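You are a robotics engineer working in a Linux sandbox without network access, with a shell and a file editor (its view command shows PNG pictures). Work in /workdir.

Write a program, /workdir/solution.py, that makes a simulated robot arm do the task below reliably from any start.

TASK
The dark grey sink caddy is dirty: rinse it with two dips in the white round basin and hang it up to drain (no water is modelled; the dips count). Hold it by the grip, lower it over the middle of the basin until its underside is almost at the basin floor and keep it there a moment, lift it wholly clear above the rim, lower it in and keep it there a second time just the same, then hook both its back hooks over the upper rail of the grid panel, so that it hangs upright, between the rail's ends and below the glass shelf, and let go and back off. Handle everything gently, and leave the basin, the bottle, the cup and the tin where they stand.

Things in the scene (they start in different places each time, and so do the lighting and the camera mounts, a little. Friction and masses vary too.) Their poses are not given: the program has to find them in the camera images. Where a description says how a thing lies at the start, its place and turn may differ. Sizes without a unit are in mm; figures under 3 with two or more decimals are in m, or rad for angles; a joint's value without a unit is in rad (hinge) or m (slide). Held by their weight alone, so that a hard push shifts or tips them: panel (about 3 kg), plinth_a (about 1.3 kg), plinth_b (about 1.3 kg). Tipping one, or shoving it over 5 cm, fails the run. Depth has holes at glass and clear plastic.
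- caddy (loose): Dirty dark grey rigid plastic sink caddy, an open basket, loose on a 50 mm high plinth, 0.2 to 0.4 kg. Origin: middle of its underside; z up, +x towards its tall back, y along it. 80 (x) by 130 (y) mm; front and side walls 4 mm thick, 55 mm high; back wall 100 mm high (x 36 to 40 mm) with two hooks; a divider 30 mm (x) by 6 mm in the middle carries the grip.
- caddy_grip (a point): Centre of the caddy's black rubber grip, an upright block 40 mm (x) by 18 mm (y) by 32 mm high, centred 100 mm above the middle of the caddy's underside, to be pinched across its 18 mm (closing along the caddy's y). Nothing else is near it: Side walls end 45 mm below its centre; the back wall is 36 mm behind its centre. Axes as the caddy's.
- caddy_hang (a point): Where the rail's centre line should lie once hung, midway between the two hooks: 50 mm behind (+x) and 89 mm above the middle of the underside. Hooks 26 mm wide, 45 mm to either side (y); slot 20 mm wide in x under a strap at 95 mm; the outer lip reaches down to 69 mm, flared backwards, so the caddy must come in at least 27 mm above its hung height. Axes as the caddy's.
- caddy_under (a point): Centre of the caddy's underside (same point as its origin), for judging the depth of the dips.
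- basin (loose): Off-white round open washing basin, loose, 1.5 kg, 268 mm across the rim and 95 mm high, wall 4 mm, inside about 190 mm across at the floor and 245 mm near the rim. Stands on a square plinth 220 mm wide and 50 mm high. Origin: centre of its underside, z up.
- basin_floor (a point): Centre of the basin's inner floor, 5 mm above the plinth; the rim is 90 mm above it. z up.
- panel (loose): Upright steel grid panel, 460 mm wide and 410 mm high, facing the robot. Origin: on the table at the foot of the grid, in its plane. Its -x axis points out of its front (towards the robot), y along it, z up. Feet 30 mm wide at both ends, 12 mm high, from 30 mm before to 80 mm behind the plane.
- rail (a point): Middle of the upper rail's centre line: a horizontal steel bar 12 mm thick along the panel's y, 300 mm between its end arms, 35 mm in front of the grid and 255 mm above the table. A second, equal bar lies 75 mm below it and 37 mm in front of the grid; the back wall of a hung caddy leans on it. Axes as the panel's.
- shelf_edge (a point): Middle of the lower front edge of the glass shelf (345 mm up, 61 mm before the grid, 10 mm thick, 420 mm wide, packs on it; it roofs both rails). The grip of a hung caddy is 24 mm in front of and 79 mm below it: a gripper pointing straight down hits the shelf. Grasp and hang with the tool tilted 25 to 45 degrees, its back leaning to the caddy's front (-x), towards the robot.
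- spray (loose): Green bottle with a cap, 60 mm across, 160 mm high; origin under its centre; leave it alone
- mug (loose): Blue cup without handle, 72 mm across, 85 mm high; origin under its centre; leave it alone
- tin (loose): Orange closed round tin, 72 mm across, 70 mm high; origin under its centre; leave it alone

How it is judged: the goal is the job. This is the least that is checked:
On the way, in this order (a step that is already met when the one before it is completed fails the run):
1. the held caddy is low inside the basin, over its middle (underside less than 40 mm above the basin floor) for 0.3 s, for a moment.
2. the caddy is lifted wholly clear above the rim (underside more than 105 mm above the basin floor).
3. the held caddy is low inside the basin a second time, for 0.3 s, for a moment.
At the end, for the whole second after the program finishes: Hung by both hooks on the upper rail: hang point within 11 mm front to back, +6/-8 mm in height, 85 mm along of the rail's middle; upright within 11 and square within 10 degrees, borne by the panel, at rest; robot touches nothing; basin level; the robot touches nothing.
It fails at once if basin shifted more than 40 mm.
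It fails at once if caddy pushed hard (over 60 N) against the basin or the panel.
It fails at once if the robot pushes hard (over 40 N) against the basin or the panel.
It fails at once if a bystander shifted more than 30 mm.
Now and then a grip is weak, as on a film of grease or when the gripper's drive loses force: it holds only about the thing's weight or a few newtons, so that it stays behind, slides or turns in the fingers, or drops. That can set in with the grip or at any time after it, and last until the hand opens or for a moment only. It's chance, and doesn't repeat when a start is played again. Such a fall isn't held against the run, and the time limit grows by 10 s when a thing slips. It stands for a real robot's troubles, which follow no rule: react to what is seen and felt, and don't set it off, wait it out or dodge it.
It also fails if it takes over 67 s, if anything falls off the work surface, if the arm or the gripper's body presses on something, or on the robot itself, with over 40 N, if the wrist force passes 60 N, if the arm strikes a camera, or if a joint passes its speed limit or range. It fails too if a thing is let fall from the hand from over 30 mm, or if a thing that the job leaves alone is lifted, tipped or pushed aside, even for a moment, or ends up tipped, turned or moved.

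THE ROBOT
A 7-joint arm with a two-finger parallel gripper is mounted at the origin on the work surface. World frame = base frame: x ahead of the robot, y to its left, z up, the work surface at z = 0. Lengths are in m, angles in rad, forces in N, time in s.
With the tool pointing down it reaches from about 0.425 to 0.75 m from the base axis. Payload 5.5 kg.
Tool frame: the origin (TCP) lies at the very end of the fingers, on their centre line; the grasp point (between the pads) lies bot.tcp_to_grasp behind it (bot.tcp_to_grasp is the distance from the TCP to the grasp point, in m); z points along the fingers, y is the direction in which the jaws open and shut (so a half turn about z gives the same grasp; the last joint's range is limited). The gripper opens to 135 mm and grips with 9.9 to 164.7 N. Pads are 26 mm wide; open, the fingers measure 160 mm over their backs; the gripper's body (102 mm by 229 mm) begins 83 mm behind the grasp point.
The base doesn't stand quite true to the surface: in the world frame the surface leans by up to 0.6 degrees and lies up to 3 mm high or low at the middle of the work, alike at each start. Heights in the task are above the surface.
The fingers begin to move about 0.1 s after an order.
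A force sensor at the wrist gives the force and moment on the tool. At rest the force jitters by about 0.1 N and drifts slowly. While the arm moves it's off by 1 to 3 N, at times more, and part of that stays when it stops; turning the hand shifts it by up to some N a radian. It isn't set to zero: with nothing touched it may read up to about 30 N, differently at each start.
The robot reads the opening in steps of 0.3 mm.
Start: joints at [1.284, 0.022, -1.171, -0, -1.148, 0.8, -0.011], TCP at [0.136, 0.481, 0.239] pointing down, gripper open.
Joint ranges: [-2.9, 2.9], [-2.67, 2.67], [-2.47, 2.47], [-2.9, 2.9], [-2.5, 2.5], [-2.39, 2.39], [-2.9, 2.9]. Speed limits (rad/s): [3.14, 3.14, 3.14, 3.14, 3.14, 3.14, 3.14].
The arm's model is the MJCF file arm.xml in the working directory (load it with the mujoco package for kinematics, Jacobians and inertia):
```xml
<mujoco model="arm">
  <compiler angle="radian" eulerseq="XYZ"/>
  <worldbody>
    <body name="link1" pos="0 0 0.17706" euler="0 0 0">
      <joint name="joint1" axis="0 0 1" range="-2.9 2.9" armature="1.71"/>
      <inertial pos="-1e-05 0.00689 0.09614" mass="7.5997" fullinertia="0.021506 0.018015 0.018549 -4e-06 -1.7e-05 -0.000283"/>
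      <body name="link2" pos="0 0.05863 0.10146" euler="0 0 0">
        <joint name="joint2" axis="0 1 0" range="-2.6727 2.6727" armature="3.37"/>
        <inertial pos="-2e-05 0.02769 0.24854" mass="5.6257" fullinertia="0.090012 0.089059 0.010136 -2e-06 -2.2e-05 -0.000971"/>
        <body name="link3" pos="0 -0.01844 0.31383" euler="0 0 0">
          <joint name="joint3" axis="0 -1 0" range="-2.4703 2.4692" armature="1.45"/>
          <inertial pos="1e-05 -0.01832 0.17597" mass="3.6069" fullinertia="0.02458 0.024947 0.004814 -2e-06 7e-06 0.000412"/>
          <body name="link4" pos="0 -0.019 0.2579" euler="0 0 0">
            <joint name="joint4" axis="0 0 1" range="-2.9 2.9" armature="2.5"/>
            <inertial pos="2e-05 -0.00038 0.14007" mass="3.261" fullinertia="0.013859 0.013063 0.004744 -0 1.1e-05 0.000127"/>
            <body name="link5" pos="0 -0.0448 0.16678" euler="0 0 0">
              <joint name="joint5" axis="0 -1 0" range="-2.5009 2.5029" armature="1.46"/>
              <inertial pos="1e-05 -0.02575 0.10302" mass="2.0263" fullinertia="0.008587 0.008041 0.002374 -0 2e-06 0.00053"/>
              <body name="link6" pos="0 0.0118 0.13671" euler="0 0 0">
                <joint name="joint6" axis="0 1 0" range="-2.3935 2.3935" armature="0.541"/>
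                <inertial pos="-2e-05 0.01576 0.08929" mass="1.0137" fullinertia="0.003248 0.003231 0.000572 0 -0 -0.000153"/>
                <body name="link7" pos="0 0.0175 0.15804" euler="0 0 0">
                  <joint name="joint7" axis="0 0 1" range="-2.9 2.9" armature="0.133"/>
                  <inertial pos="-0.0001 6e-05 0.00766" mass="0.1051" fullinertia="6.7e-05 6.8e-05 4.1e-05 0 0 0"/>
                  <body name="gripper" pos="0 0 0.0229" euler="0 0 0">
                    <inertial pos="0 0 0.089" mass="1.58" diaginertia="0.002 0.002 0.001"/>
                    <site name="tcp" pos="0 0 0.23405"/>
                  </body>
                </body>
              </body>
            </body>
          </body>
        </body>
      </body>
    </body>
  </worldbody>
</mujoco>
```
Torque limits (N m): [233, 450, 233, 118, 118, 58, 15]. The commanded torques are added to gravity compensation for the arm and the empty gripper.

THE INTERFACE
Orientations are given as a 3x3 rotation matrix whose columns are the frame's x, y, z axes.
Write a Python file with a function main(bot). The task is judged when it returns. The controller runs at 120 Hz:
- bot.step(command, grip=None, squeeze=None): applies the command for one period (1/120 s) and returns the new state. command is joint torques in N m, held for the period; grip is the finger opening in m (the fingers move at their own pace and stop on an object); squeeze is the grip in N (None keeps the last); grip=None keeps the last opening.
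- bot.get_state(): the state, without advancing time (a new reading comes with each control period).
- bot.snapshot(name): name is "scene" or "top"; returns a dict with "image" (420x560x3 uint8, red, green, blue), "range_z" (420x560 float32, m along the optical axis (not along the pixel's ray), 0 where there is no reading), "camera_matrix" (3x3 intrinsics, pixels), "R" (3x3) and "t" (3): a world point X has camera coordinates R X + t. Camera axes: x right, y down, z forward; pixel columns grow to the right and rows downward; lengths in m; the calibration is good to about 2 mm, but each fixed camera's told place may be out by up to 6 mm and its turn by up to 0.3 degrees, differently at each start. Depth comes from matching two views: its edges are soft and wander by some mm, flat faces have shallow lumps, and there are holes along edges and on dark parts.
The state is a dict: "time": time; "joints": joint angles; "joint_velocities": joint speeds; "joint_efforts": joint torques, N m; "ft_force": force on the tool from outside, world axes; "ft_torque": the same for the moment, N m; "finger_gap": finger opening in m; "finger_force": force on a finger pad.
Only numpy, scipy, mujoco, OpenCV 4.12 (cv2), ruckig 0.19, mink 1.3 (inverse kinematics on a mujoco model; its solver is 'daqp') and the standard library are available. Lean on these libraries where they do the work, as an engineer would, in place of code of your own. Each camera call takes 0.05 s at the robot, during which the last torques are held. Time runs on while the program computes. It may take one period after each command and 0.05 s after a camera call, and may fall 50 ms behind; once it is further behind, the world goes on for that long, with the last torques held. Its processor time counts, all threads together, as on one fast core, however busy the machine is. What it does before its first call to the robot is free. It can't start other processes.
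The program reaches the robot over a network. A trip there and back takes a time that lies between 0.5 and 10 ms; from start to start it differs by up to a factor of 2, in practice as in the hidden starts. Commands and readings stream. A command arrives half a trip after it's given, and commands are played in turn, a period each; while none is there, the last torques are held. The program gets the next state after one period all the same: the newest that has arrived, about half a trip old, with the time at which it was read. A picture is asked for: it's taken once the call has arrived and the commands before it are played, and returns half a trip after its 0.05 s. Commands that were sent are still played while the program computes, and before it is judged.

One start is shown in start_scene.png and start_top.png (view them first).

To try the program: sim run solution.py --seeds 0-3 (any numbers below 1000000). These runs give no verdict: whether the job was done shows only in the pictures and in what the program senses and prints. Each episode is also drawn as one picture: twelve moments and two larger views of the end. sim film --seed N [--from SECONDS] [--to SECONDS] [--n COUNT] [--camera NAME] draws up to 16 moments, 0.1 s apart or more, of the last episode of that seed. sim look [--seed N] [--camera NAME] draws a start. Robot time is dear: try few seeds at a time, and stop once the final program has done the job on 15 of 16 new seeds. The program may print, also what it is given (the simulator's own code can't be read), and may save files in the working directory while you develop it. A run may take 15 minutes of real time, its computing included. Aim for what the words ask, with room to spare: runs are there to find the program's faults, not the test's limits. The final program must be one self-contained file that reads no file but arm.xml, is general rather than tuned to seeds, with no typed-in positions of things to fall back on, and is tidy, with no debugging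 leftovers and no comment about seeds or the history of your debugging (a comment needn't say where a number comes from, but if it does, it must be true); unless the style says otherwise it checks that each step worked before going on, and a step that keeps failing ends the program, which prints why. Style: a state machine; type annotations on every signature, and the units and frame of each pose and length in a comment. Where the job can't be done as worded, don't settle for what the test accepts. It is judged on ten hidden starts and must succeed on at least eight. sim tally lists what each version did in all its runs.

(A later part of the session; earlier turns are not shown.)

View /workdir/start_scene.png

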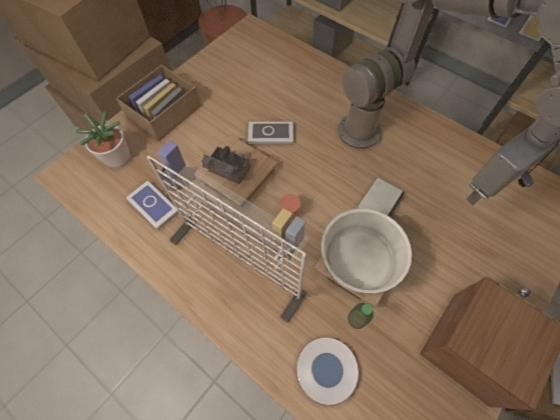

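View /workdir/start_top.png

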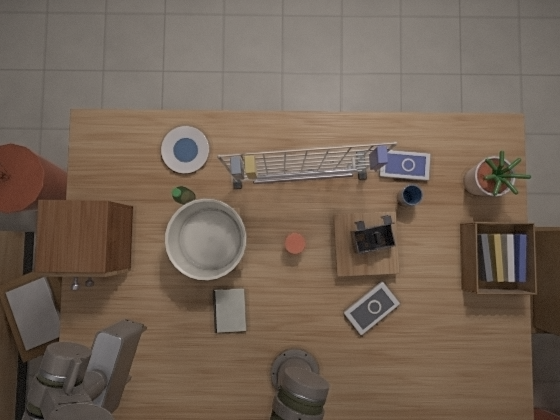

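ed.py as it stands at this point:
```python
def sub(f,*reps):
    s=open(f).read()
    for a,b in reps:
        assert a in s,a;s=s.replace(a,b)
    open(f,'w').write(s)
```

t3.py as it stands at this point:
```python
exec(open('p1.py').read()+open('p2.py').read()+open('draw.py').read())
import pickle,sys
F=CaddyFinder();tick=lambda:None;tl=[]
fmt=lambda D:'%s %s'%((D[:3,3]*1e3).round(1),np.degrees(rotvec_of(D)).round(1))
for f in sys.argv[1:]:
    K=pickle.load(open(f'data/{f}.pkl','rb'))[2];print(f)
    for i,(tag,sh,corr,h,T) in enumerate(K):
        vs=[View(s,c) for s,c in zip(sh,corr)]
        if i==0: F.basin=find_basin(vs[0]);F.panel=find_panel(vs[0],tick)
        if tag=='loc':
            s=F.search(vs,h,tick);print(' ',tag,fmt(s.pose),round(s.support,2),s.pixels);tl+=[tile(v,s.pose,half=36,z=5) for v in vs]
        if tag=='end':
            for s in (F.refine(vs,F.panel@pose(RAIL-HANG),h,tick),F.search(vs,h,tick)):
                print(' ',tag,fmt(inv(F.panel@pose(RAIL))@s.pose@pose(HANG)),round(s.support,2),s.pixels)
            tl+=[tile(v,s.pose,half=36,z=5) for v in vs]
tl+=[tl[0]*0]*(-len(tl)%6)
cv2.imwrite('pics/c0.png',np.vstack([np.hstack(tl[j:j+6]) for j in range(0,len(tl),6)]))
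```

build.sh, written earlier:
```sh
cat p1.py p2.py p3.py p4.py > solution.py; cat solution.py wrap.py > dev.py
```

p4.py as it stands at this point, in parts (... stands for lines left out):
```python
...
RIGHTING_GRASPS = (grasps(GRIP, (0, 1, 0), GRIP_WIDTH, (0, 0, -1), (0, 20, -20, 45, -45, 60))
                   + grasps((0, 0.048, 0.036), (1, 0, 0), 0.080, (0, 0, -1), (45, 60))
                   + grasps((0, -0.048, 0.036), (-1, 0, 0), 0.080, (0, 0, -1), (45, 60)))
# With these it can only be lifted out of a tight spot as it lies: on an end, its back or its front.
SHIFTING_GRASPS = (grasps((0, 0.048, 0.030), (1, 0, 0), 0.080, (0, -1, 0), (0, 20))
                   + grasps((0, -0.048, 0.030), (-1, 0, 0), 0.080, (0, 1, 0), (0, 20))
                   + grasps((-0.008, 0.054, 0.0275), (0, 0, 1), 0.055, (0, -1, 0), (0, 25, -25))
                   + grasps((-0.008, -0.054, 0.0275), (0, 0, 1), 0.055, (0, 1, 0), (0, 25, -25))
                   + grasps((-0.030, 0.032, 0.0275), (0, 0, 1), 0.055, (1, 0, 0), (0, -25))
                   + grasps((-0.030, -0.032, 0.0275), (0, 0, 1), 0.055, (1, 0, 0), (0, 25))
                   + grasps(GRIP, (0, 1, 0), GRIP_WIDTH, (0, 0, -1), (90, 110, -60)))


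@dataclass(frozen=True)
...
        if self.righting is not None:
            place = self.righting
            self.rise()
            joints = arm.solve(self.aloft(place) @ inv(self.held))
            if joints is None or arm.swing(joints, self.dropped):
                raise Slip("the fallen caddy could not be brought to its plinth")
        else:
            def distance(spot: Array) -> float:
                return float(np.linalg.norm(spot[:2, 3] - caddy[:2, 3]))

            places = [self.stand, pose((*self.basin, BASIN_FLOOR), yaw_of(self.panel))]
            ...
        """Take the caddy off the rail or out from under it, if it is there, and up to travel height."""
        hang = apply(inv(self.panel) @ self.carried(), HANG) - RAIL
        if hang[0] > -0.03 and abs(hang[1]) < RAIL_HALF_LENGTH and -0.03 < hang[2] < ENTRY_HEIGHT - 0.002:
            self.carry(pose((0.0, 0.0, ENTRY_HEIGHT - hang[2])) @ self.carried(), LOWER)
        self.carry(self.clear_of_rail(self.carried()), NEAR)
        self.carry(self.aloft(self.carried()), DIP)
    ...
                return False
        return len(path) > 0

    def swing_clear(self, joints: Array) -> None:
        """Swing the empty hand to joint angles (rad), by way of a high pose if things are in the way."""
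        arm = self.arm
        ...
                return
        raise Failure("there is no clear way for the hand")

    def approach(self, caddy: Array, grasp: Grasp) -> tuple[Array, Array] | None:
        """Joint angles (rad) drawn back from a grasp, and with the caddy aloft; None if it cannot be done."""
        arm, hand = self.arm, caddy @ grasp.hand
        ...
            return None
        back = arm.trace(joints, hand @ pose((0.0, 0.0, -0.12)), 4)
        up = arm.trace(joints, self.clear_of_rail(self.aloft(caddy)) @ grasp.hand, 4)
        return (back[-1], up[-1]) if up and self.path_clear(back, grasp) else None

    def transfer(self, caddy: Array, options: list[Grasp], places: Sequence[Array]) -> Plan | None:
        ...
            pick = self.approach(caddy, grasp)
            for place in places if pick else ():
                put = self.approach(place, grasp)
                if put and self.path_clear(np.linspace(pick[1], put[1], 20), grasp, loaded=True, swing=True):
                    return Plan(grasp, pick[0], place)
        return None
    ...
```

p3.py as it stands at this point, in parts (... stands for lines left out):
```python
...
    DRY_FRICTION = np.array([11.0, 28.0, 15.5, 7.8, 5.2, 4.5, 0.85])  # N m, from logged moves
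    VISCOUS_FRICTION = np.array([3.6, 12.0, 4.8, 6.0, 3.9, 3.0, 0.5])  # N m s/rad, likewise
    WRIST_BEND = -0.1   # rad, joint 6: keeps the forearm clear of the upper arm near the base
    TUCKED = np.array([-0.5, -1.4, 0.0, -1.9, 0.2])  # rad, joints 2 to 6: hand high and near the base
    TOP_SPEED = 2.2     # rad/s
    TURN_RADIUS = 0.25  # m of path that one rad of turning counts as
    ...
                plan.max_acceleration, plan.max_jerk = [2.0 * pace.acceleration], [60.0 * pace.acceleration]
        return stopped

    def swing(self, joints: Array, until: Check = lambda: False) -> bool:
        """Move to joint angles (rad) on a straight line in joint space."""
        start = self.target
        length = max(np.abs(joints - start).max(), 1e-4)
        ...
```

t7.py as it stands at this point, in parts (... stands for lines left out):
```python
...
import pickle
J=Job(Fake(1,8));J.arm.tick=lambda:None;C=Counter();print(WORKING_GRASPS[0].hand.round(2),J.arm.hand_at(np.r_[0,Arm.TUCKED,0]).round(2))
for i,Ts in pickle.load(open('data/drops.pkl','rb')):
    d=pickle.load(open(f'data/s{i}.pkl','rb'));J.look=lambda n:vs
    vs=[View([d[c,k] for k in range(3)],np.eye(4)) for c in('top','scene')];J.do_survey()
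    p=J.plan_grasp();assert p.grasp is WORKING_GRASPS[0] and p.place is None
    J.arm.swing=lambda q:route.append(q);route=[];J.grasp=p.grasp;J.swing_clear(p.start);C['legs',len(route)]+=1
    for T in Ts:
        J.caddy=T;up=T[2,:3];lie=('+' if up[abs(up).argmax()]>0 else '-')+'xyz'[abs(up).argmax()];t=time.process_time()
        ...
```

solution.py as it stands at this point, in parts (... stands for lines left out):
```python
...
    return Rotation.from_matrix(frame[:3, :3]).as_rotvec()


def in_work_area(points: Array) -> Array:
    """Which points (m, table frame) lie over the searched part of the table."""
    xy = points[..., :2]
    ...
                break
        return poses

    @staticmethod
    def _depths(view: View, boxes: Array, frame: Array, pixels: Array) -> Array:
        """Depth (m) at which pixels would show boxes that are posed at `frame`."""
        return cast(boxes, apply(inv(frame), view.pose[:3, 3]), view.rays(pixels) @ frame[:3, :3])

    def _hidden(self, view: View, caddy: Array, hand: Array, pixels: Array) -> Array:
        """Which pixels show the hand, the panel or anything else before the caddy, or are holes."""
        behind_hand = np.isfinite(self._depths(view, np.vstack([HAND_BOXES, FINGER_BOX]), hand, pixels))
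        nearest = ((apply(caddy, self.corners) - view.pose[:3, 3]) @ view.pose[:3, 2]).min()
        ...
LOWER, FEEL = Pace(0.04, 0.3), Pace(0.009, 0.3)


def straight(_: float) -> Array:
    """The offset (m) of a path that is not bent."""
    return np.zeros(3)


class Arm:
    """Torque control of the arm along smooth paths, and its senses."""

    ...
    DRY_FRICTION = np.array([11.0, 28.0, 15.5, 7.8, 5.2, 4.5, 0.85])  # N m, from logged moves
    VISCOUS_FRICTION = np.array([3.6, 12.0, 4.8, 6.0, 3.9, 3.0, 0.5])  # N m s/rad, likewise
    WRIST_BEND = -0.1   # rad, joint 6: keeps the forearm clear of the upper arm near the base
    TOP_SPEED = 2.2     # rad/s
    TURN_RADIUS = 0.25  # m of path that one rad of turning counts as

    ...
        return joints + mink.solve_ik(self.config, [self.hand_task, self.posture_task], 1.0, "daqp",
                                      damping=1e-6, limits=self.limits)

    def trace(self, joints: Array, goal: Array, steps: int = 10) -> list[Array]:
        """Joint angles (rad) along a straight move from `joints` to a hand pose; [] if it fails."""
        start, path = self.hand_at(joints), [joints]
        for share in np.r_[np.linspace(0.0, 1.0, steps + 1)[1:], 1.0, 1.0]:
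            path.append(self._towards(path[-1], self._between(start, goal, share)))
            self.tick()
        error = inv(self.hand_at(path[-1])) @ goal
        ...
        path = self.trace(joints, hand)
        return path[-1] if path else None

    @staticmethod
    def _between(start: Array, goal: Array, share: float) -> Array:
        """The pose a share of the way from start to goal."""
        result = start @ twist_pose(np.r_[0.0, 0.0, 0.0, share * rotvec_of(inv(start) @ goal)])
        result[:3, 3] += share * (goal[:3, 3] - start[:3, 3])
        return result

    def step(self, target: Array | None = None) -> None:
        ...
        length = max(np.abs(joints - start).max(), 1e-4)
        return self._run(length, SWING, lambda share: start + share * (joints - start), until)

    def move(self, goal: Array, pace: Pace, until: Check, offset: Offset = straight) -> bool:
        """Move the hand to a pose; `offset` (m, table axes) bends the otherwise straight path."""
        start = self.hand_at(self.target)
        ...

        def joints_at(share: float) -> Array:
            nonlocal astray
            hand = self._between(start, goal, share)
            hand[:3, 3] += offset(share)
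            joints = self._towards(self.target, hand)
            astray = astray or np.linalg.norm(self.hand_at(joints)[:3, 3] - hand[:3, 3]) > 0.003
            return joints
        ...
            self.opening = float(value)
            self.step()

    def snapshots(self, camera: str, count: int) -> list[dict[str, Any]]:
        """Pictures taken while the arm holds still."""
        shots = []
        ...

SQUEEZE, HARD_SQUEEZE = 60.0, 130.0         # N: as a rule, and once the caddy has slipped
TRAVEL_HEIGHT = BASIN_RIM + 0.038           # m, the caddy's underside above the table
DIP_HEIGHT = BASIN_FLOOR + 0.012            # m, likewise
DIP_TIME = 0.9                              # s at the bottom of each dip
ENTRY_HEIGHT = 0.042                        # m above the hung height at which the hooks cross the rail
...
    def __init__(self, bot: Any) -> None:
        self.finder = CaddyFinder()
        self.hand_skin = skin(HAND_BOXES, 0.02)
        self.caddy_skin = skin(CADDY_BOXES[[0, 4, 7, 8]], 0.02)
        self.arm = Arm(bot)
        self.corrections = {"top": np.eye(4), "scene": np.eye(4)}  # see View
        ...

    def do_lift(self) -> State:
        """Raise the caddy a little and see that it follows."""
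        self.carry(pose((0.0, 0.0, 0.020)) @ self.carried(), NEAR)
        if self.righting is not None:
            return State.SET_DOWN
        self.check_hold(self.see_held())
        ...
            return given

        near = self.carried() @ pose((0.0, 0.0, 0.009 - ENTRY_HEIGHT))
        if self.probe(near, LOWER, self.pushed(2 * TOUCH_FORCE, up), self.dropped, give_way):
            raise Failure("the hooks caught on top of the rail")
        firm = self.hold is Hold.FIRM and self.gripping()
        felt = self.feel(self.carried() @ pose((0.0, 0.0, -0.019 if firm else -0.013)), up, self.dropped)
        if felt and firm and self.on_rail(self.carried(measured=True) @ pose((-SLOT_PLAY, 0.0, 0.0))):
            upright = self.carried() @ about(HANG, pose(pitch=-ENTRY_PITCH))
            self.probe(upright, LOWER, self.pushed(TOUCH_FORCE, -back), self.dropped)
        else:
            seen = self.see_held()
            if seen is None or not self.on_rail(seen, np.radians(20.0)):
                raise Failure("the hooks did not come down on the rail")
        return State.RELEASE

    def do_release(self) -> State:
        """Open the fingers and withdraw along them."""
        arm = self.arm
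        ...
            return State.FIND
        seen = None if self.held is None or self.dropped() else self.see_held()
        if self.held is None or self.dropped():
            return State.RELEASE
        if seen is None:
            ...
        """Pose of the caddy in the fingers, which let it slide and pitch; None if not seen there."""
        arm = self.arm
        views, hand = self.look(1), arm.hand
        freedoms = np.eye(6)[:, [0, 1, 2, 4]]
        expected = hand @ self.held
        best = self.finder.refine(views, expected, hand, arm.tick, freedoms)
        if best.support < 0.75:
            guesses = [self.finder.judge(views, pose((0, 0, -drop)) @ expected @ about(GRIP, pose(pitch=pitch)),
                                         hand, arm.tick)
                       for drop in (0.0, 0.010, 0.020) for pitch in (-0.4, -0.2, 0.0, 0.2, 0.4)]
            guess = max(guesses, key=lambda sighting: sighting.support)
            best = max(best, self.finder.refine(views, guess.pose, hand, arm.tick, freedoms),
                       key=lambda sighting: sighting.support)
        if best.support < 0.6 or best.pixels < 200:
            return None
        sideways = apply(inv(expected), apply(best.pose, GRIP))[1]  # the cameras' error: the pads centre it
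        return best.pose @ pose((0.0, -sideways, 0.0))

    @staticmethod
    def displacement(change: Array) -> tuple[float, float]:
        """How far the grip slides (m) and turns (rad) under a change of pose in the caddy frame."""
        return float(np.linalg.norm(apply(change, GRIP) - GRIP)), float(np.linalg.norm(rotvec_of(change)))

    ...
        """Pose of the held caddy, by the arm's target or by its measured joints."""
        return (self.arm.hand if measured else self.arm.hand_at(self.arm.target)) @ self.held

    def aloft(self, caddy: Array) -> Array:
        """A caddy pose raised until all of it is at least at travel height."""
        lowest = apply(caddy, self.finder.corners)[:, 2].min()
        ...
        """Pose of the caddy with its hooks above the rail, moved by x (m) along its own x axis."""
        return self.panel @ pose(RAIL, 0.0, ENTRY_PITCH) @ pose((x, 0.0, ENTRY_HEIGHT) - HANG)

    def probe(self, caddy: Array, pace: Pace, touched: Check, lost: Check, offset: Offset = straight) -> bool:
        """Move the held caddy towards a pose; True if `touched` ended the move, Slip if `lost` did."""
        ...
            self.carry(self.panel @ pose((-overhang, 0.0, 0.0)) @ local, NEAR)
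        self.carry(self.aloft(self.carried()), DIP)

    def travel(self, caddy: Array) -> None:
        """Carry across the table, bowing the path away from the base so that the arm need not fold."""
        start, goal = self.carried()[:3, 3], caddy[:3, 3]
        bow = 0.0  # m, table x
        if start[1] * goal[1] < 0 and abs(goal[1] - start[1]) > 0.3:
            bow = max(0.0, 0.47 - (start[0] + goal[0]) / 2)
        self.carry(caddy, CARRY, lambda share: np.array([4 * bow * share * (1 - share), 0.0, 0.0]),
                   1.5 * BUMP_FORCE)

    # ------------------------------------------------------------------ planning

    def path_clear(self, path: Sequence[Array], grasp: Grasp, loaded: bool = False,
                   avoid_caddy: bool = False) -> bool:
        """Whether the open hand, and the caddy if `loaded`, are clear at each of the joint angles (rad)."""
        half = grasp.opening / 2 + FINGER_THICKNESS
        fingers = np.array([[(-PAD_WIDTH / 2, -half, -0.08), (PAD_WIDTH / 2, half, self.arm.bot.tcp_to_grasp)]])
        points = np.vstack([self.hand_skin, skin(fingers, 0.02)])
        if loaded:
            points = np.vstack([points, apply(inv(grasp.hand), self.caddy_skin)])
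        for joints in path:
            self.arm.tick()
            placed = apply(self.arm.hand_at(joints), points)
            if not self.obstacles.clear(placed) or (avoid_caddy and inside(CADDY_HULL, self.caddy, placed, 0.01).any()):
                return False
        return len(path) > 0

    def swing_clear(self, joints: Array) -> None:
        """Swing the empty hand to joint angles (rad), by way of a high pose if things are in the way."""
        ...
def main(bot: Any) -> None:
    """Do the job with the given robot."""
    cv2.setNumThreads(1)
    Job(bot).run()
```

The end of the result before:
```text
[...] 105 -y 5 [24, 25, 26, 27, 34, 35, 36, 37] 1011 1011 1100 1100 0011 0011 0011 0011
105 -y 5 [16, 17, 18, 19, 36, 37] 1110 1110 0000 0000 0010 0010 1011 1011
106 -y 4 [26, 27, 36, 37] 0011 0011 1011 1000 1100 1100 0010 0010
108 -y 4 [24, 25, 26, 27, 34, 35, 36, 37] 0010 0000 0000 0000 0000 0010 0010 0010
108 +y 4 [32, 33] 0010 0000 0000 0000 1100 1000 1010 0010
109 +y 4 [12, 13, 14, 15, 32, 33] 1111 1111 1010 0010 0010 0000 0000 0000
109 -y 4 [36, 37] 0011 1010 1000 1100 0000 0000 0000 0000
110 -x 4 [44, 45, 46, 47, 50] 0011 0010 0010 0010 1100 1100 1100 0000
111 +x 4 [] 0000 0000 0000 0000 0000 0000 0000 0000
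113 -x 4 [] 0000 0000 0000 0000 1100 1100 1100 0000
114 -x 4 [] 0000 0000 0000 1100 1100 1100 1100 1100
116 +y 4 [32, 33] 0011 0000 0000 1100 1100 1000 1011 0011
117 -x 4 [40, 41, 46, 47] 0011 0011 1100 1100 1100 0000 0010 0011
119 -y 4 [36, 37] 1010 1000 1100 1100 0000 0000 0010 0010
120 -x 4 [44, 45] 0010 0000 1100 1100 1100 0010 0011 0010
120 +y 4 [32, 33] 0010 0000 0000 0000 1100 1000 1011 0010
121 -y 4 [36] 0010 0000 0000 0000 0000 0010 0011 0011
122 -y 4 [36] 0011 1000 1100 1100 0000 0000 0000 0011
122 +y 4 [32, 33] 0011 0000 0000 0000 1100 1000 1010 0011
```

```bash
cd /workdir; python - <<'E'
from ed import sub
s=open('p4.py').read()
def rep(a,b,new):
    global s
    i=s.index(a);j=s.index(b,i);s=s[:i]+new+s[j:]
rep('    def swing_clear(','    def approach(','''    def route(self, start: Array, goal: Array, grasp: Grasp, loaded: bool) -> list[Array]:
        """Joint waypoints (rad) of a clear swing, by way of high poses if need be; [] if there is none."""
        high = [np.r_[end[0], Arm.RAISED, end[6]] for end in (start, goal)]
        for waypoints in ([goal], [high[0], goal], [high[1], goal], [*high, goal]):
            legs = zip([start, *waypoints], waypoints)
            if all(self.path_clear(np.linspace(a, b, 20)[1:], grasp, loaded, swing=True) for a, b in legs):
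                return waypoints
        return []

    def swing_clear(self, joints: Array | None) -> None:
        """Swing the hand, and the caddy if it is held, to joint angles (rad) without touching anything."""
        loaded = self.held is not None
        waypoints = [] if joints is None else self.route(self.arm.target, joints, self.grasp, loaded)
        if not waypoints:
            raise Failure("there is no clear way for the hand")
        for waypoint in waypoints:
            if self.arm.swing(waypoint, lambda: loaded and self.dropped()):
                raise Slip("the fingers lost their hold")

''')
rep("            joints = arm.solve(self.aloft(place)","        else:\n            def distance","""            self.swing_clear(arm.solve(self.aloft(place) @ inv(self.held)))
""")
s=s.replace("self.path_clear(np.linspace(pick[1], put[1], 20), grasp, loaded=True, swing=True)","self.route(pick[1], put[1], grasp, loaded=True)")
open('p4.py','w').write(s)
sub('p3.py',("TUCKED = np.array([-0.5, -1.4, 0.0, -1.9, 0.2])","RAISED = np.array([-0.5, -1.0, 0.0, -1.9, 0.2])"),("joints: Array, until: Check = lambda: False) -> bool:\n        \"\"\"Move to joint","joints: Array, until: Check) -> bool:\n        \"\"\"Move to joint"))
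sub('t7.py',("TUCKED","RAISED"),("lambda q:route","lambda q,u:route"))
E
export OMP_NUM_THREADS=1 OPENBLAS_NUM_THREADS=1; python t7.py | sed -n '5,8p;$p'
```

```text
 [ 0.    1.    0.    0.01]
 [-0.52  0.   -0.86  0.48]
 [ 0.    0.    0.    1.  ]]
101 -y [ 0.54 -0.09  0.06] [-0.7  0.7 -0. ] the caddy lies where the hand cannot take it
[(('+x', 'none'), 3), (('+y', 'none'), 3), (('+y', 'right'), 1), (('+y', 'shift'), 5), (('+z', 'direct'), 58), (('+z', 'right'), 1), (('-x', 'none'), 8), (('-y', 'none'), 5), (('-y', 'right'), 1), (('-y', 'shift'), 6), (('-z', 'none'), 5), (('legs', 1), 29), (('legs', 2), 3), (('tmax', 'direct'), 0), (('tmax', 'none'), 0.4), (('tmax', 'right'), 0.1), (('tmax', 'shift'), 0.2)]
```

```bash
cd /workdir; python - <<'E'
from ed import sub
sub('p4.py',('''
                   + grasps((-0.030, 0.032, 0.0275), (0, 0, 1), 0.055, (1, 0, 0), (0, -25))
                   + grasps((-0.030, -0.032, 0.0275), (0, 0, 1), 0.055, (1, 0, 0), (0, 25))
                   + grasps(GRIP, (0, 1, 0), GRIP_WIDTH, (0, 0, -1), (90, 110, -60)))''',')'),("With these it can only be lifted out of a tight spot as it lies: on an end, its back or its front.","With these a caddy that lies on one end can be lifted out of a tight spot as it lies."))
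E
export OMP_NUM_THREADS=1 OPENBLAS_NUM_THREADS=1; python t7.py | tail -1; sh build.sh
cat dev.py - > devA.py <<'E'
_pg=Job.plan_grasp;_n=[0]
def pg(self):
    _n[0]+=1
    if _n[0]>1:
        p=_pg(self);print('   plan',p.grasp.width,None if p.place is None else _fmt(p.place));return p
    for yaw in np.arange(8)*np.pi/4:
      for s in (1,-1):
        l=pose(yaw=yaw)@twist_pose(np.array([0,0,0,s*np.pi/2,0,0]));l[:2,3]+=self.stand[:2,3]-apply(l,CADDY_MIDDLE)[:2];l[2,3]=.115
        p=self.transfer(self.caddy,RIGHTING_GRASPS[12:],[l])
        if p: print('   laying down',_fmt(l));return p
Job.plan_grasp=pg
E
cat dev.py - > devB.py <<'E'
_h=Job.do_hook;_n=[0,0]
def h(self):
    _n[0]+=1
    if _n[0]==1: self.hold=Hold.SLIPPERY
    return _h(self)
Job.do_hook=h
_f=Job.do_find
def f(self):
    r=_f(self)
    if r is State.DONE and not _n[1]: _n[1]=1;print('   hung; forcing a re-hang');return State.GRASP
    return r
Job.do_find=f
E
sim run devA.py --seeds 116; sim run devB.py --seeds 13;  sim run devB.py --seeds 125
```

```text
[(('+x', 'none'), 3), (('+y', 'none'), 3), (('+y', 'right'), 1), (('+y', 'shift'), 5), (('+z', 'direct'), 58), (('+z', 'right'), 1), (('-x', 'none'), 8), (('-y', 'none'), 5), (('-y', 'right'), 1), (('-y', 'shift'), 6), (('-z', 'none'), 5), (('legs', 1), 29), (('legs', 2), 3), (('tmax', 'direct'), 0), (('tmax', 'none'), 0.3), (('tmax', 'right'), 0.1), (('tmax', 'shift'), 0.2)]
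seed 116: stopped at 67.00 s: out of time (67.0 s, 0.15 s of it while the program computed)
  peaks (forces smoothed over 0.04 s; joint_speed as a share of its limit): {'wrist_N': 8.31, 'joint_speed': 0.52}
  printed:
       0.8 loc [ 446.7 -326.7   50. ] [ 0.   0.  22.1] 0.91 2269
       laying down [ 456.7 -376.7  115. ] [  0.  127.3 127.3]
       14.0 feel True [-296.  -236.4 -137.8]
       16.3 loc [ 447.9 -378.5  113.8] [  7.1 124.8 128. ] 0.6 766
       plan 0.08 [ 446.7 -326.7   50. ] [0. 0. 0.]
     20.6 s  GRASP failed: no firm hold: 81.2 mm, 58 N
       27.3 loc [ 452.2 -377.5  115.6] [  -0.8 -127.1 -126.9] 0.52 1840
       plan 0.08 [ 446.7 -326.7   50. ] [0. 0. 0.]
       40.1 feel True [-208.5 -281.2 -116.5]
       42.4 loc [ 441.  -327.3   50. ] [ 0.   0.  -2.2] 0.87 2178
       plan 0.018 None
       50.8 held [-0.5  0.  -0.3] [0.  1.6 0. ] 0.82 1132
       55.6 held [ 1.  -0.  -0.2] [-0.   1.5 -0. ] 0.9 1128
       58.8 held [ 0.   0.  -0.6] [ 0.  -0.3  0. ] 0.91 1175
       62.2 held [ 1.6  0.  -0.5] [-0.   1.4  0. ] 0.91 738
       64.5 feel True [ 4.8  0.  41.8]
       end [-214.2 -283.  -116. ] [ 0.   0.  -5.9] 0.91 738
       force drops [('14.12', '0'), ('40.21', '0')]
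       data/r5947496237.pkl survey@0.0 grasp@0.8 lift@7.1 set_down@7.6 release@14.0 find@15.6 grasp@16.3 recover@20.6 release@20.8 find@22.4 grasp@27.3 lift@32.1 set_down@32.7 release@40.1 find@41.7 grasp@42.4 lift@50.0 rinse@50.8 rinse@56.3 hook@59.4 seat@64.9
seed 116 drawn, picture: /workdir/pics/film_61_116.png
1 run
seed 13: stopped at 67.00 s: out of time (67.0 s, 0.11 s of it while the program computed)
  peaks (forces smoothed over 0.04 s; joint_speed as a share of its limit): {'wrist_N': 4.58, 'joint_speed': 0.62}
  printed:
       0.7 loc [493.  307.2  50. ] [  0.    0.  -23.4] 0.88 2403
      5.6 s  LIFT failed: the fingers lost their hold
       6.1 held [1.5 0.  1.9] [0.  2.7 0. ] 0.85 1128
       6.9 feel True [-115.9  241.  -115.4]
       9.2 loc [492.2 307.9  50. ] [  0.    0.  -22.4] 0.89 2408
       13.1 held [0.8 0.  1.6] [ 0.   3.3 -0. ] 0.81 1150
       18.0 held [-0.2 -0.   1.6] [-0.   2.3 -0. ] 0.9 404
       21.1 held [ 0.2 -0.   1.1] [-0.   2.2  0. ] 0.88 433
       24.6 held [ 0.5  0.  -1. ] [0.  1.3 0. ] 0.88 716
       28.7 feel True [-1.2  0.  -2.8]
       29.0 held None 0.79 126
     29.0 s  SEAT failed: the hooks did not come down on the rail
       29.4 held None 0.86 127
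       35.3 feel True [-116.3  241.  -116.1]
       37.6 loc [494.5 306.   50. ] [  0.    0.  -23.3] 0.87 2407
       41.5 held [-0.4  0.2  1. ] [0.  2.1 0. ] 0.82 1153
       44.2 held [ 0.4  0.  -0.3] [0.  1.6 0. ] 0.86 701
       46.5 feel True [ 4.3 -0.2 41.7]
       49.5 feel True [-3.6 -0.  -0.6]
       hung; forcing a re-hang
       56.6 held [-0.1  0.   1.8] [  0.  -11.2   0. ] 0.72 236
     56.6 s  LIFT failed: the caddy slid 2 mm and turned 11 degrees
       57.1 held [0.  0.  0.8] [ 0.  -9.5  0. ] 0.71 227
       59.4 held [-1.3  0.1 -1.2] [-0.  10.8  0. ] 0.83 555
       63.4 feel True [-0.8 -0.2 -1.2]
       63.7 held None 0.88 94
     63.7 s  SEAT failed: the hooks did not come down on the rail
       64.2 held None 0.79 96
       end [-6.  -1.   0.6] [-0.6 -4.2  0.3] 0.79 96
       force drops [('35.42', '0'), ('50.31', '0')]
       data/r5996368411.pkl survey@0.0 grasp@0.8 lift@5.4 recover@5.6 set_down@6.1 release@6.9 find@8.5 grasp@9.2 lift@12.4 rinse@13.1 rinse@18.6 hook@21.7 seat@25.9 recover@29.0 set_down@29.4 release@35.3 find@36.9 grasp@37.6 lift@40.7 hook@41.5 seat@46.9 release@50.2 find@51.8 grasp@52.4 lift@55.8 recover@56.6 hook@57.1 seat@60.7 recover@63.7 set_down@64.2
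seed 13 drawn, picture: /workdir/pics/film_62_13.png
1 run
seed 125: stopped at 67.00 s: out of time (67.0 s, 0.1 s of it while the program computed)
  peaks (forces smoothed over 0.04 s; joint_speed as a share of its limit): {'wrist_N': 7.6, 'joint_speed': 0.54}
  printed:
       0.7 loc [ 524.3 -341.5   50. ] [  0.    0.  -14.5] 0.92 1337
       8.0 held [-0.5  0.  -2. ] [ 0.  -1.1  0. ] 0.88 344
       13.0 held [ 0.5  0.  -0.4] [-0.   2.3  0. ] 0.84 1157
       16.1 held [-1.7 -0.  -0.8] [-0.   1.4 -0. ] 0.89 1116
       19.4 held [-0.9  0.  -0.1] [ 0.   0.9 -0. ] 0.92 664
       23.3 feel True [-1.  -0.1 -0.6]
       23.6 held None 1.0 113
     23.6 s  SEAT failed: the hooks did not come down on the rail
       24.0 held None 0.92 112
       29.6 feel True [-166.8  213.9 -110. ]
       31.9 loc [411.7 250.9  55. ] [ 0.   0.  -2.8] 0.9 2323
       35.9 held [ 1.2 -0.   0.1] [-0.   2.3 -0. ] 0.88 1158
       38.6 held [ 1.7 -0.   1.1] [ 0.   1.4 -0. ] 0.89 729
       40.7 feel True [ 3.4 -0.1 41.7]
       43.7 feel True [-4.3  0.  -0.2]
       hung; forcing a re-hang
     50.3 s  LIFT failed: the caddy bumped into something
       50.8 held [-1.5 -0.  -1.3] [-0.  -9.9  0. ] 0.76 280
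       53.4 held [ 2.2 -0.  -0.7] [-0.  12.4  0. ] 0.85 585
     53.4 s  HOOK failed: the caddy slid 2 mm and turned 12 degrees
       53.8 held [ 2.2  0.  -1. ] [-0.  11.1  0. ] 0.88 583
       54.7 held [0.4 0.  0.9] [0. 1. 0.] 0.89 724
       58.6 feel True [-0.8  0.1 -0.5]
       58.9 held None 0.97 136
     58.9 s  SEAT failed: the hooks did not come down on the rail
       59.3 held None 0.88 120
       64.8 feel True [-166.9  214.2 -108.5]
       end [-7.1 -2.8  1.4] [-1.6 -5.   1. ] 0.7 951
       force drops [('29.73', '0'), ('44.50', '0'), ('64.86', '0')]
       data/r6045424775.pkl survey@0.0 grasp@0.7 lift@7.2 rinse@8.0 rinse@13.6 hook@16.7 seat@20.7 recover@23.6 set_down@24.0 release@29.6 find@31.2 grasp@31.9 lift@35.1 hook@35.9 seat@41.1 release@44.4 find@46.0 grasp@46.5 lift@50.0 recover@50.3 hook@50.8 recover@53.4 hook@53.8 seat@56.0 recover@58.9 set_down@59.3 release@64.8 find@66.4
seed 125 drawn, picture: /workdir/pics/film_63_125.png
1 run
```

View /workdir/pics/film_61_116.png

```bash
cd /workdir; python t3.py r5947496237; python - <<'E'
import pickle,glob,numpy as np
for f in sorted(glob.glob('data/r5[2-9]????????.pkl')):
    L,M,K,I=pickle.load(open(f,'rb'));v=abs(L[:,23:30]);i,j=np.unravel_index(v.argmax(),v.shape)
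    print(f,round(v.max(),2),'j',j+1,'t',L[i,0].round(1),L[i,1:8].round(2),I['stand'][:2,3].round(2),I['basin'].round(2))
E
```

View /workdir/pics/c0.png

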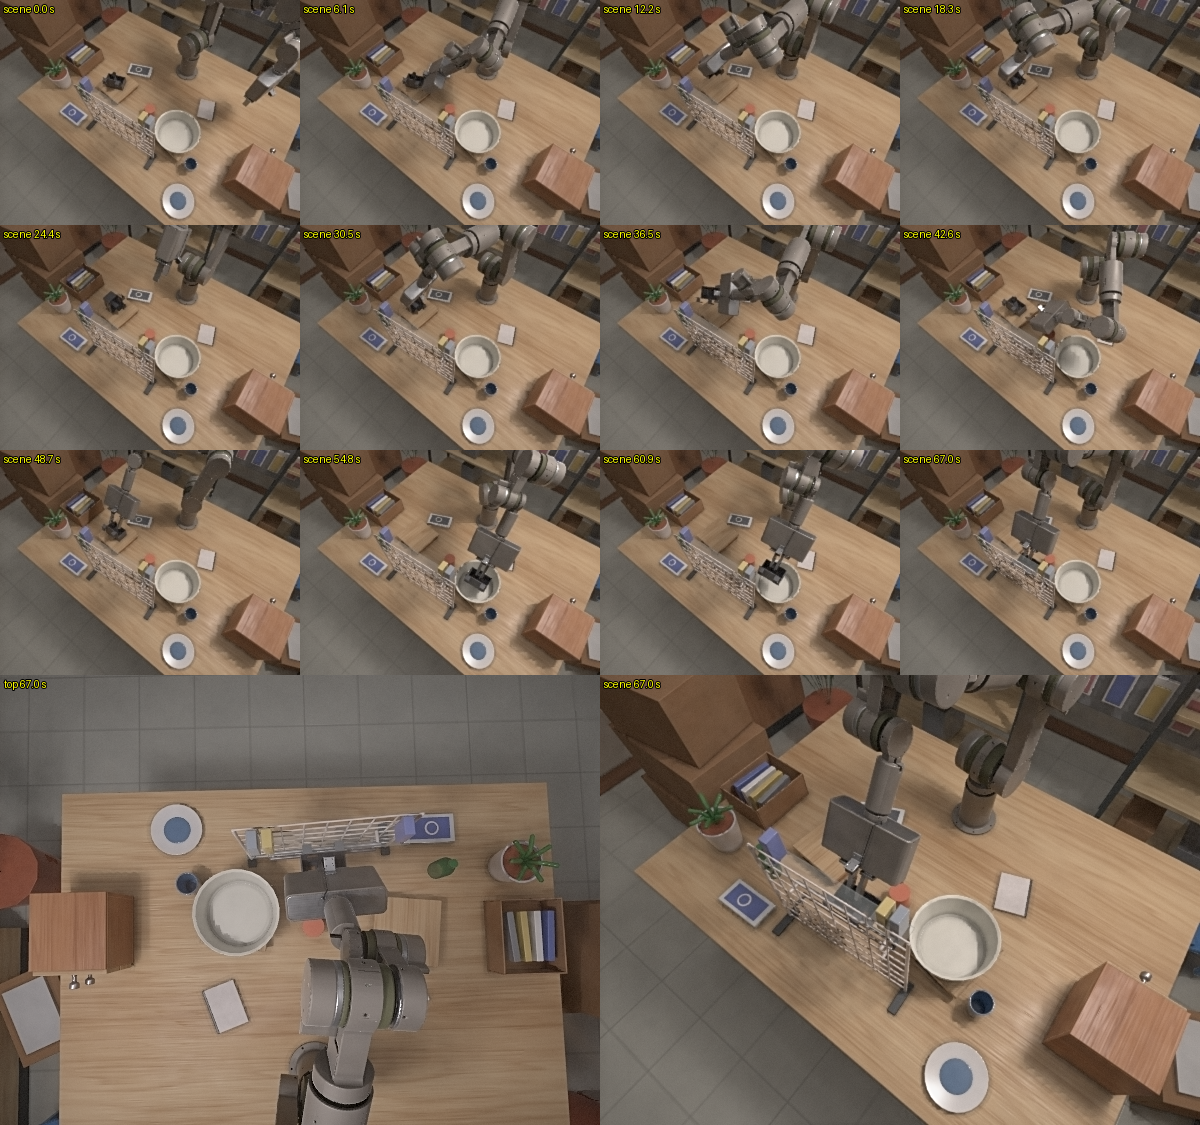

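```text
r5947496237
  loc [ 445.4 -326.5   50.4] [ 0.9  1.7 22.3] 0.9 2264
  loc [ 447.9 -378.4  113.8] [  6.9 124.6 128. ] 0.82 976
  loc [580.4 387.6 -15.9] [62.  60.4 36.4] 0.44 2265
  loc [ 450.6 -377.6  115.7] [  2.5 127.3 127. ] 0.84 2152
  loc [ 438.6 -326.9   51.4] [ 0.3  3.  -3. ] 0.86 2205
  end [  6.  -11.7   9.9] [  0.  -16.5  -2.2] 0.47 88
  end [-76.2  73.7 -45.9] [-39.8  28.8  88.4] 0.23 82
data/r5281932422.pkl 2.2 j 1 t 8.6 [-0.12 -0.7  -1.74 -0.01 -1.59 -0.1   0.  ] [0.46 0.27] [ 0.43 -0.2 ]
data/r5283786190.pkl 1.21 j 1 t 1.6 [ 0.92 -0.07 -1.27  0.04 -1.2   0.64 -0.08] [ 0.51 -0.31] [0.51 0.27]
data/r5285875243.pkl 1.41 j 1 t 9.2 [ 0.03 -0.66 -1.73 -0.09 -1.57 -0.1   0.11] [ 0.48 -0.32] [0.47 0.25]
data/r5289628306.pkl 1.78 j 1 t 8.2 [-0.1  -0.61 -1.69  0.02 -1.55 -0.1  -0.05] [0.51 0.23] [ 0.48 -0.23]
data/r5301680217.pkl 2.04 j 1 t 8.9 [-0.13 -0.63 -1.71 -0.04 -1.55 -0.1   0.05] [0.5  0.32] [ 0.47 -0.26]
data/r5304268411.pkl 1.53 j 1 t 9.1 [ 0.05 -0.5  -1.63 -0.   -1.5  -0.1  -0.  ] [ 0.56 -0.24] [0.51 0.3 ]
data/r5438073360.pkl 1.27 j 1 t 8.2 [-0.02 -0.56 -1.66  0.08 -1.53 -0.1  -0.14] [0.49 0.37] [ 0.52 -0.27]
data/r5444533107.pkl 2.21 j 1 t 9.2 [ 0.01 -0.72 -1.76 -0.1  -1.57 -0.1   0.13] [0.52 0.25] [ 0.42 -0.27]
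data/r5446488249.pkl 1.94 j 1 t 16.4 [ 0.12 -0.68 -1.73 -0.01 -1.59 -0.1  -0.  ] [ 0.47 -0.34] [0.42 0.26]
data/r5448985039.pkl 1.83 j 1 t 9.4 [ 0.03 -0.67 -1.73 -0.05 -1.58 -0.1   0.06] [ 0.47 -0.28] [0.43 0.28]
data/r5469449738.pkl 1.35 j 1 t 15.9 [-0.36 -0.46 -1.54  0.14 -1.59 -0.1  -0.24] [0.49 0.27] [ 0.48 -0.23]
data/r5469657354.pkl 1.53 j 1 t 9.1 [ 0.   -0.65 -1.72 -0.13 -1.57 -0.1   0.19] [ 0.45 -0.31] [0.44 0.25]
data/r5471280835.pkl 2.21 j 1 t 15.5 [ 0.02 -0.67 -1.73 -0.06 -1.58 -0.1   0.07] [0.46 0.23] [ 0.48 -0.25]
data/r5947496237.pkl 1.61 j 1 t 53.1 [-0.16 -0.63 -1.7   0.1  -1.57 -0.1  -0.16] [ 0.45 -0.33] [0.52 0.23]
data/r5996368411.pkl 1.94 j 1 t 15.8 [-0.08 -0.62 -1.7  -0.06 -1.55 -0.1   0.08] [0.49 0.31] [ 0.48 -0.24]
```

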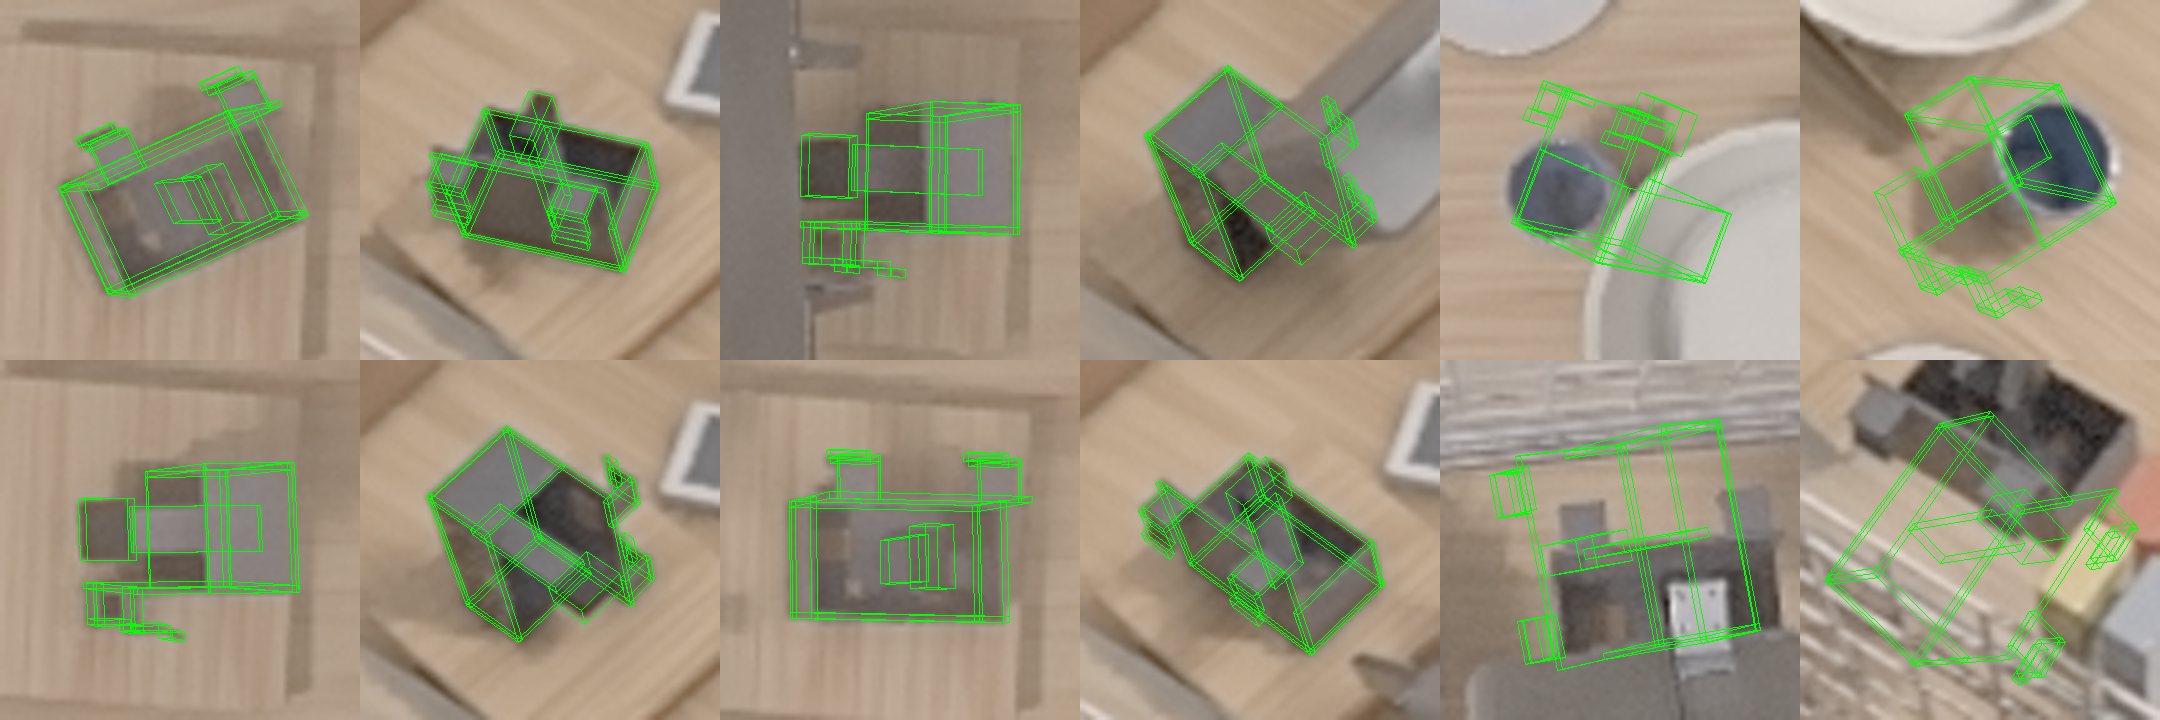

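```bash
cd /workdir; python - <<'E'
from ed import sub
def rep(f,a,b,new):
    s=open(f).read();i=s.index(a);j=s.index(b,i);open(f,'w').write(s[:i]+new+s[j:])
rep('p3.py','    @staticmethod\n    def _between','    def step(','')
sub('p1.py',('def in_work_area','''def between(start: Array, goal: Array, share: float, offset: Offset) -> Array:
    """The pose a share of the way from start to goal, on a straight path shifted by `offset`."""
    result = start @ twist_pose(np.r_[0.0, 0.0, 0.0, share * rotvec_of(inv(start) @ goal)])
    result[:3, 3] += share * (goal[:3, 3] - start[:3, 3]) + offset(share)
    return result


def bowed(bow: float) -> Offset:
    """The offset of a path whose middle is shifted by `bow` (m) along the table's x."""
    return lambda share: np.array([4.0 * bow * share * (1.0 - share), 0.0, 0.0])


STRAIGHT = bowed(0.0)


def in_work_area'''))
sub('p3.py',('''

def straight(_: float) -> Array:
    """The offset (m) of a path that is not bent."""
    return np.zeros(3)
''',''),("= straight","= STRAIGHT"),
('''steps: int = 10) -> list[Array]:
        """Joint angles (rad) along a straight move from''','''steps: int = 10, offset: Offset = STRAIGHT) -> list[Array]:
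        """Joint angles (rad) along a move from'''),
("self._towards(path[-1], self._between(start, goal, share))","self._towards(path[-1], between(start, goal, share, offset))"),
('''            hand = self._between(start, goal, share)
            hand[:3, 3] += offset(share)
''','''            hand = between(start, goal, share, offset)
'''),
('''    def snapshots(''','''    def rest(self) -> None:
        """Leave the arm to its gravity compensation and friction."""
        self.bot.step(np.zeros(7))

    def snapshots('''),
("TOP_SPEED = 2.2     # rad/s","TOP_SPEED = 2.4     # rad/s"))
sub('p4.py',("= straight","= STRAIGHT"),("CADDY_BOXES[[0, 4, 7, 8]]","CADDY_BOXES[[0, 4, 6, 7, 8, 11, 12]]"),
('''        self.carry(pose((0.0, 0.0, 0.020)) @ self.carried(), NEAR)
''','''        self.carry(self.raised(self.carried(), 0.020), NEAR)
'''),
("self.carry(pose((0.0, 0.0, ENTRY_HEIGHT - hang[2])) @ self.carried(), LOWER)","self.carry(self.raised(self.carried(), ENTRY_HEIGHT - hang[2]), LOWER)"),
('''    def aloft(''','''    @staticmethod
    def raised(caddy: Array, height: float) -> Array:
        """A caddy pose raised by `height` (m): along its own z if about upright, so that hooks come free."""
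        step = pose((0.0, 0.0, height))
        return caddy @ step if lean_of(caddy) < 0.2 else step @ caddy

    def aloft(''') ,
("if up and self.path_clear(back, grasp) else None","if self.path_clear(back, grasp) and self.path_clear(up, grasp) else None"),
('''    Job(bot).run()
''','''    job = Job(bot)
    job.run()
    job.arm.rest()
'''))
rep('p4.py','    def travel(','    # ------------------------------------------------------------------ planning','''    def travel(self, caddy: Array) -> None:
        """Carry across the table: bowed away from the base to spare the joints, but clear of the panel."""
        arm, start = self.arm, self.carried()
        crossing = start[1, 3] * caddy[1, 3] < 0 and abs(caddy[1, 3] - start[1, 3]) > 0.3
        outward = max(0.0, 0.48 - (start[0, 3] + caddy[0, 3]) / 2) if crossing else 0.0  # m
        load = np.vstack([apply(inv(self.held), self.hand_skin), self.caddy_skin])  # m, caddy frame

        def grazes(offset: Offset, share: float) -> bool:
            arm.tick()
            placed = apply(between(start, caddy, share, offset), load)
            return bool(inside(PANEL_BOXES, self.panel, placed, 0.025 * np.sin(np.pi * share)).any())

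        if np.linalg.norm(caddy[:3, 3] - start[:3, 3]) < 0.03:
            self.carry(caddy, NEAR)
            return
        for offset in map(bowed, (outward, 0.0, -0.02, -0.04, -0.07)):
            if any(grazes(offset, share) for share in np.linspace(0.0, 1.0, 14)[1:-1]):
                continue
            if path := arm.trace(arm.target, caddy @ inv(self.held), 20, offset):
                rate = np.abs(np.diff(path, axis=0)).max() * 20 / np.linalg.norm(caddy[:3, 3] - start[:3, 3])  # rad/m
                pace = Pace(min(CARRY.speed, TRAVEL_JOINT_SPEED / rate), CARRY.acceleration)
                self.carry(caddy, pace, offset, 1.5 * BUMP_FORCE)
                return
        raise Failure("there is no clear way for the caddy")

''')
sub('p4.py',("DIP_HEIGHT = BASIN","TRAVEL_JOINT_SPEED = 1.7                    # rad/s\nDIP_HEIGHT = BASIN"))
rep('p4.py','        if self.probe(near, LOWER','        return State.RELEASE','''        firm = self.hold is Hold.FIRM
        early = self.probe(near, LOWER, self.pushed(2 * TOUCH_FORCE, up), self.dropped, give_way)
        felt = not early and self.feel(near @ pose((0.0, 0.0, -0.019 if firm else -0.014)) + np.pad(
            given[:, None], ((0, 1), (3, 0))), up, self.dropped)
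        if not (felt and self.on_rail(self.carried(measured=True) @ pose((-SLOT_PLAY, 0.0, 0.0)))):
            seen = self.see_held()
            if seen is None or not self.on_rail(seen @ pose((-SLOT_PLAY, 0.0, 0.0)), np.radians(20.0)):
                raise Failure("the hooks did not come down on the rail")
        elif firm and self.gripping():  # ease it towards the lower bar, so that it has little way to swing
            upright = self.carried() @ about(HANG, pose(pitch=-ENTRY_PITCH))
            self.probe(upright, LOWER, self.pushed(TOUCH_FORCE, -back), self.dropped)
'''.replace('''near @ pose((0.0, 0.0, -0.019 if firm else -0.014)) + np.pad(
            given[:, None], ((0, 1), (3, 0))), up, self.dropped)''','''self.raised(self.carried(), -0.019 if firm else -0.014), up, self.dropped)'''))
rep('p4.py','        freedoms = np.eye(6)[:, [0, 1, 2, 4]]','        sideways =','''        expected = hand @ self.held
        best = self.finder.judge(views, expected, hand, arm.tick)
        if best.pixels < 300:  # between the hand and the shelf only its height can be told
            best = self.finder.refine(views, expected, hand, arm.tick, np.eye(6)[:, [2]])
            return best.pose if best.support > 0.6 and best.pixels > 30 else None
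        freedoms = np.eye(6)[:, [0, 1, 2, 4]]
        best = self.finder.refine(views, expected, hand, arm.tick, freedoms)
        if best.support < 0.75:
            guesses = [self.finder.judge(views, expected @ about(GRIP, pose((0, 0, -drop), pitch=pitch)),
                                         hand, arm.tick)
                       for drop in (0.0, 0.010, 0.020) for pitch in (-0.4, -0.2, 0.0, 0.2, 0.4)]
            guess = max(guesses, key=lambda sighting: sighting.support)
            best = max(best, self.finder.refine(views, guess.pose, hand, arm.tick, freedoms),
                       key=lambda sighting: sighting.support)
        if best.support < 0.6 or best.pixels < 150:
            return None
''')
E
sh build.sh
cat > t9.py <<'E'
exec(open('solution.py').read()+open('fake.py').read())
import pickle
J=Job(Fake(1,8));J.arm.tick=lambda:None;rng=np.random.default_rng(0);R=[]
class K(Fake):
    def step(s,u,grip=None,squeeze=None): s.d.qpos[:]=J.arm.target;s.d.time+=PERIOD;Q.append(J.arm.target);return s.get_state()
J.arm.bot=K(1,8)
def go():
    global Q;Q=[]
    p=J.plan_grasp();assert p.place is None;J.held=None;J.grasp=p.grasp;assert J.route(J.arm.home,p.start,p.grasp,False)
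    J.arm.target=J.arm.solve(J.caddy@p.grasp.hand);J.held=inv(p.grasp.hand);J.arm.squeeze=60;J.arm.step()
    Q=[];J.rise();J.travel(pose((*J.basin,TRAVEL_HEIGHT),yaw_of(J.panel)));J.travel(J.entry(-STAND_OFF));Q=np.array(Q);J.held=None
    return abs(np.diff(Q,axis=0)).max()*120,len(Q)/120,Q[:,2].min(),Q[:,1].min()
for i in [13]+list(range(100,132)):
    d=pickle.load(open(f'data/s{i}.pkl','rb'));J.look=lambda n:vs;J.arm.state['joints']=J.arm.home
    vs=[View([d[c,k] for k in range(3)],np.eye(4)) for c in('top','scene')];J.do_survey();R.append(go())
print(np.min(R,0),np.max(R,0));J.obstacles.heights[:]=0
for c,b,P in(((.555,-.35,.55),(.535,.35),(.65,0,0)),((.555,.33,-.55),(.535,-.36),(.65,0,.12)),((.555,.33,.55),(.535,-.36),(.65,0,-.12)),((.38,.17,.6),(.41,-.2),(.65,0,-.12)),((.38,-.17,.6),(.41,.2),(.74,-.1,.12)),((.38,-.17,-.6),(.41,.2),(.74,.1,.12)),((.38,.38,-.6),(.41,-.2),(.74,.1,.12))):
    J.caddy=J.stand=pose((*c[:2],.05),c[2]);J.basin=np.array(b);J.panel=J.obstacles.panel=pose((*P[:2],0),P[2])
    try: print(c,np.round(go(),2))
    except (Failure,AssertionError) as e: print(c,repr(e))
E
export OMP_NUM_THREADS=1 OPENBLAS_NUM_THREADS=1; python t9.py; python t7.py | tail -1
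```

```text
[ 1.20517257  4.25       -2.137179   -0.85245353] [ 1.66537853  6.50833333 -1.66215797 -0.50616793]
(0.555, -0.35, 0.55) Failure('there is no clear way for the caddy')
(0.555, 0.33, -0.55) Failure('there is no clear way for the caddy')
(0.555, 0.33, 0.55) [ 1.53  5.84 -1.77 -0.61]
(0.38, 0.17, 0.6) [ 1.46  4.29 -2.05 -0.8 ]
(0.38, -0.17, 0.6) [ 1.67  5.32 -1.72 -0.65]
(0.38, -0.17, -0.6) [ 1.09  4.22 -2.06 -0.8 ]
(0.38, 0.38, -0.6) Failure('there is no clear way for the caddy')
[(('+x', 'none'), 3), (('+y', 'none'), 3), (('+y', 'right'), 1), (('+y', 'shift'), 5), (('+z', 'direct'), 58), (('+z', 'right'), 1), (('-x', 'none'), 8), (('-y', 'none'), 5), (('-y', 'right'), 1), (('-y', 'shift'), 6), (('-z', 'none'), 5), (('legs', 1), 29), (('legs', 2), 3), (('tmax', 'direct'), 0), (('tmax', 'none'), 0.4), (('tmax', 'right'), 0.1), (('tmax', 'shift'), 0.3)]
```

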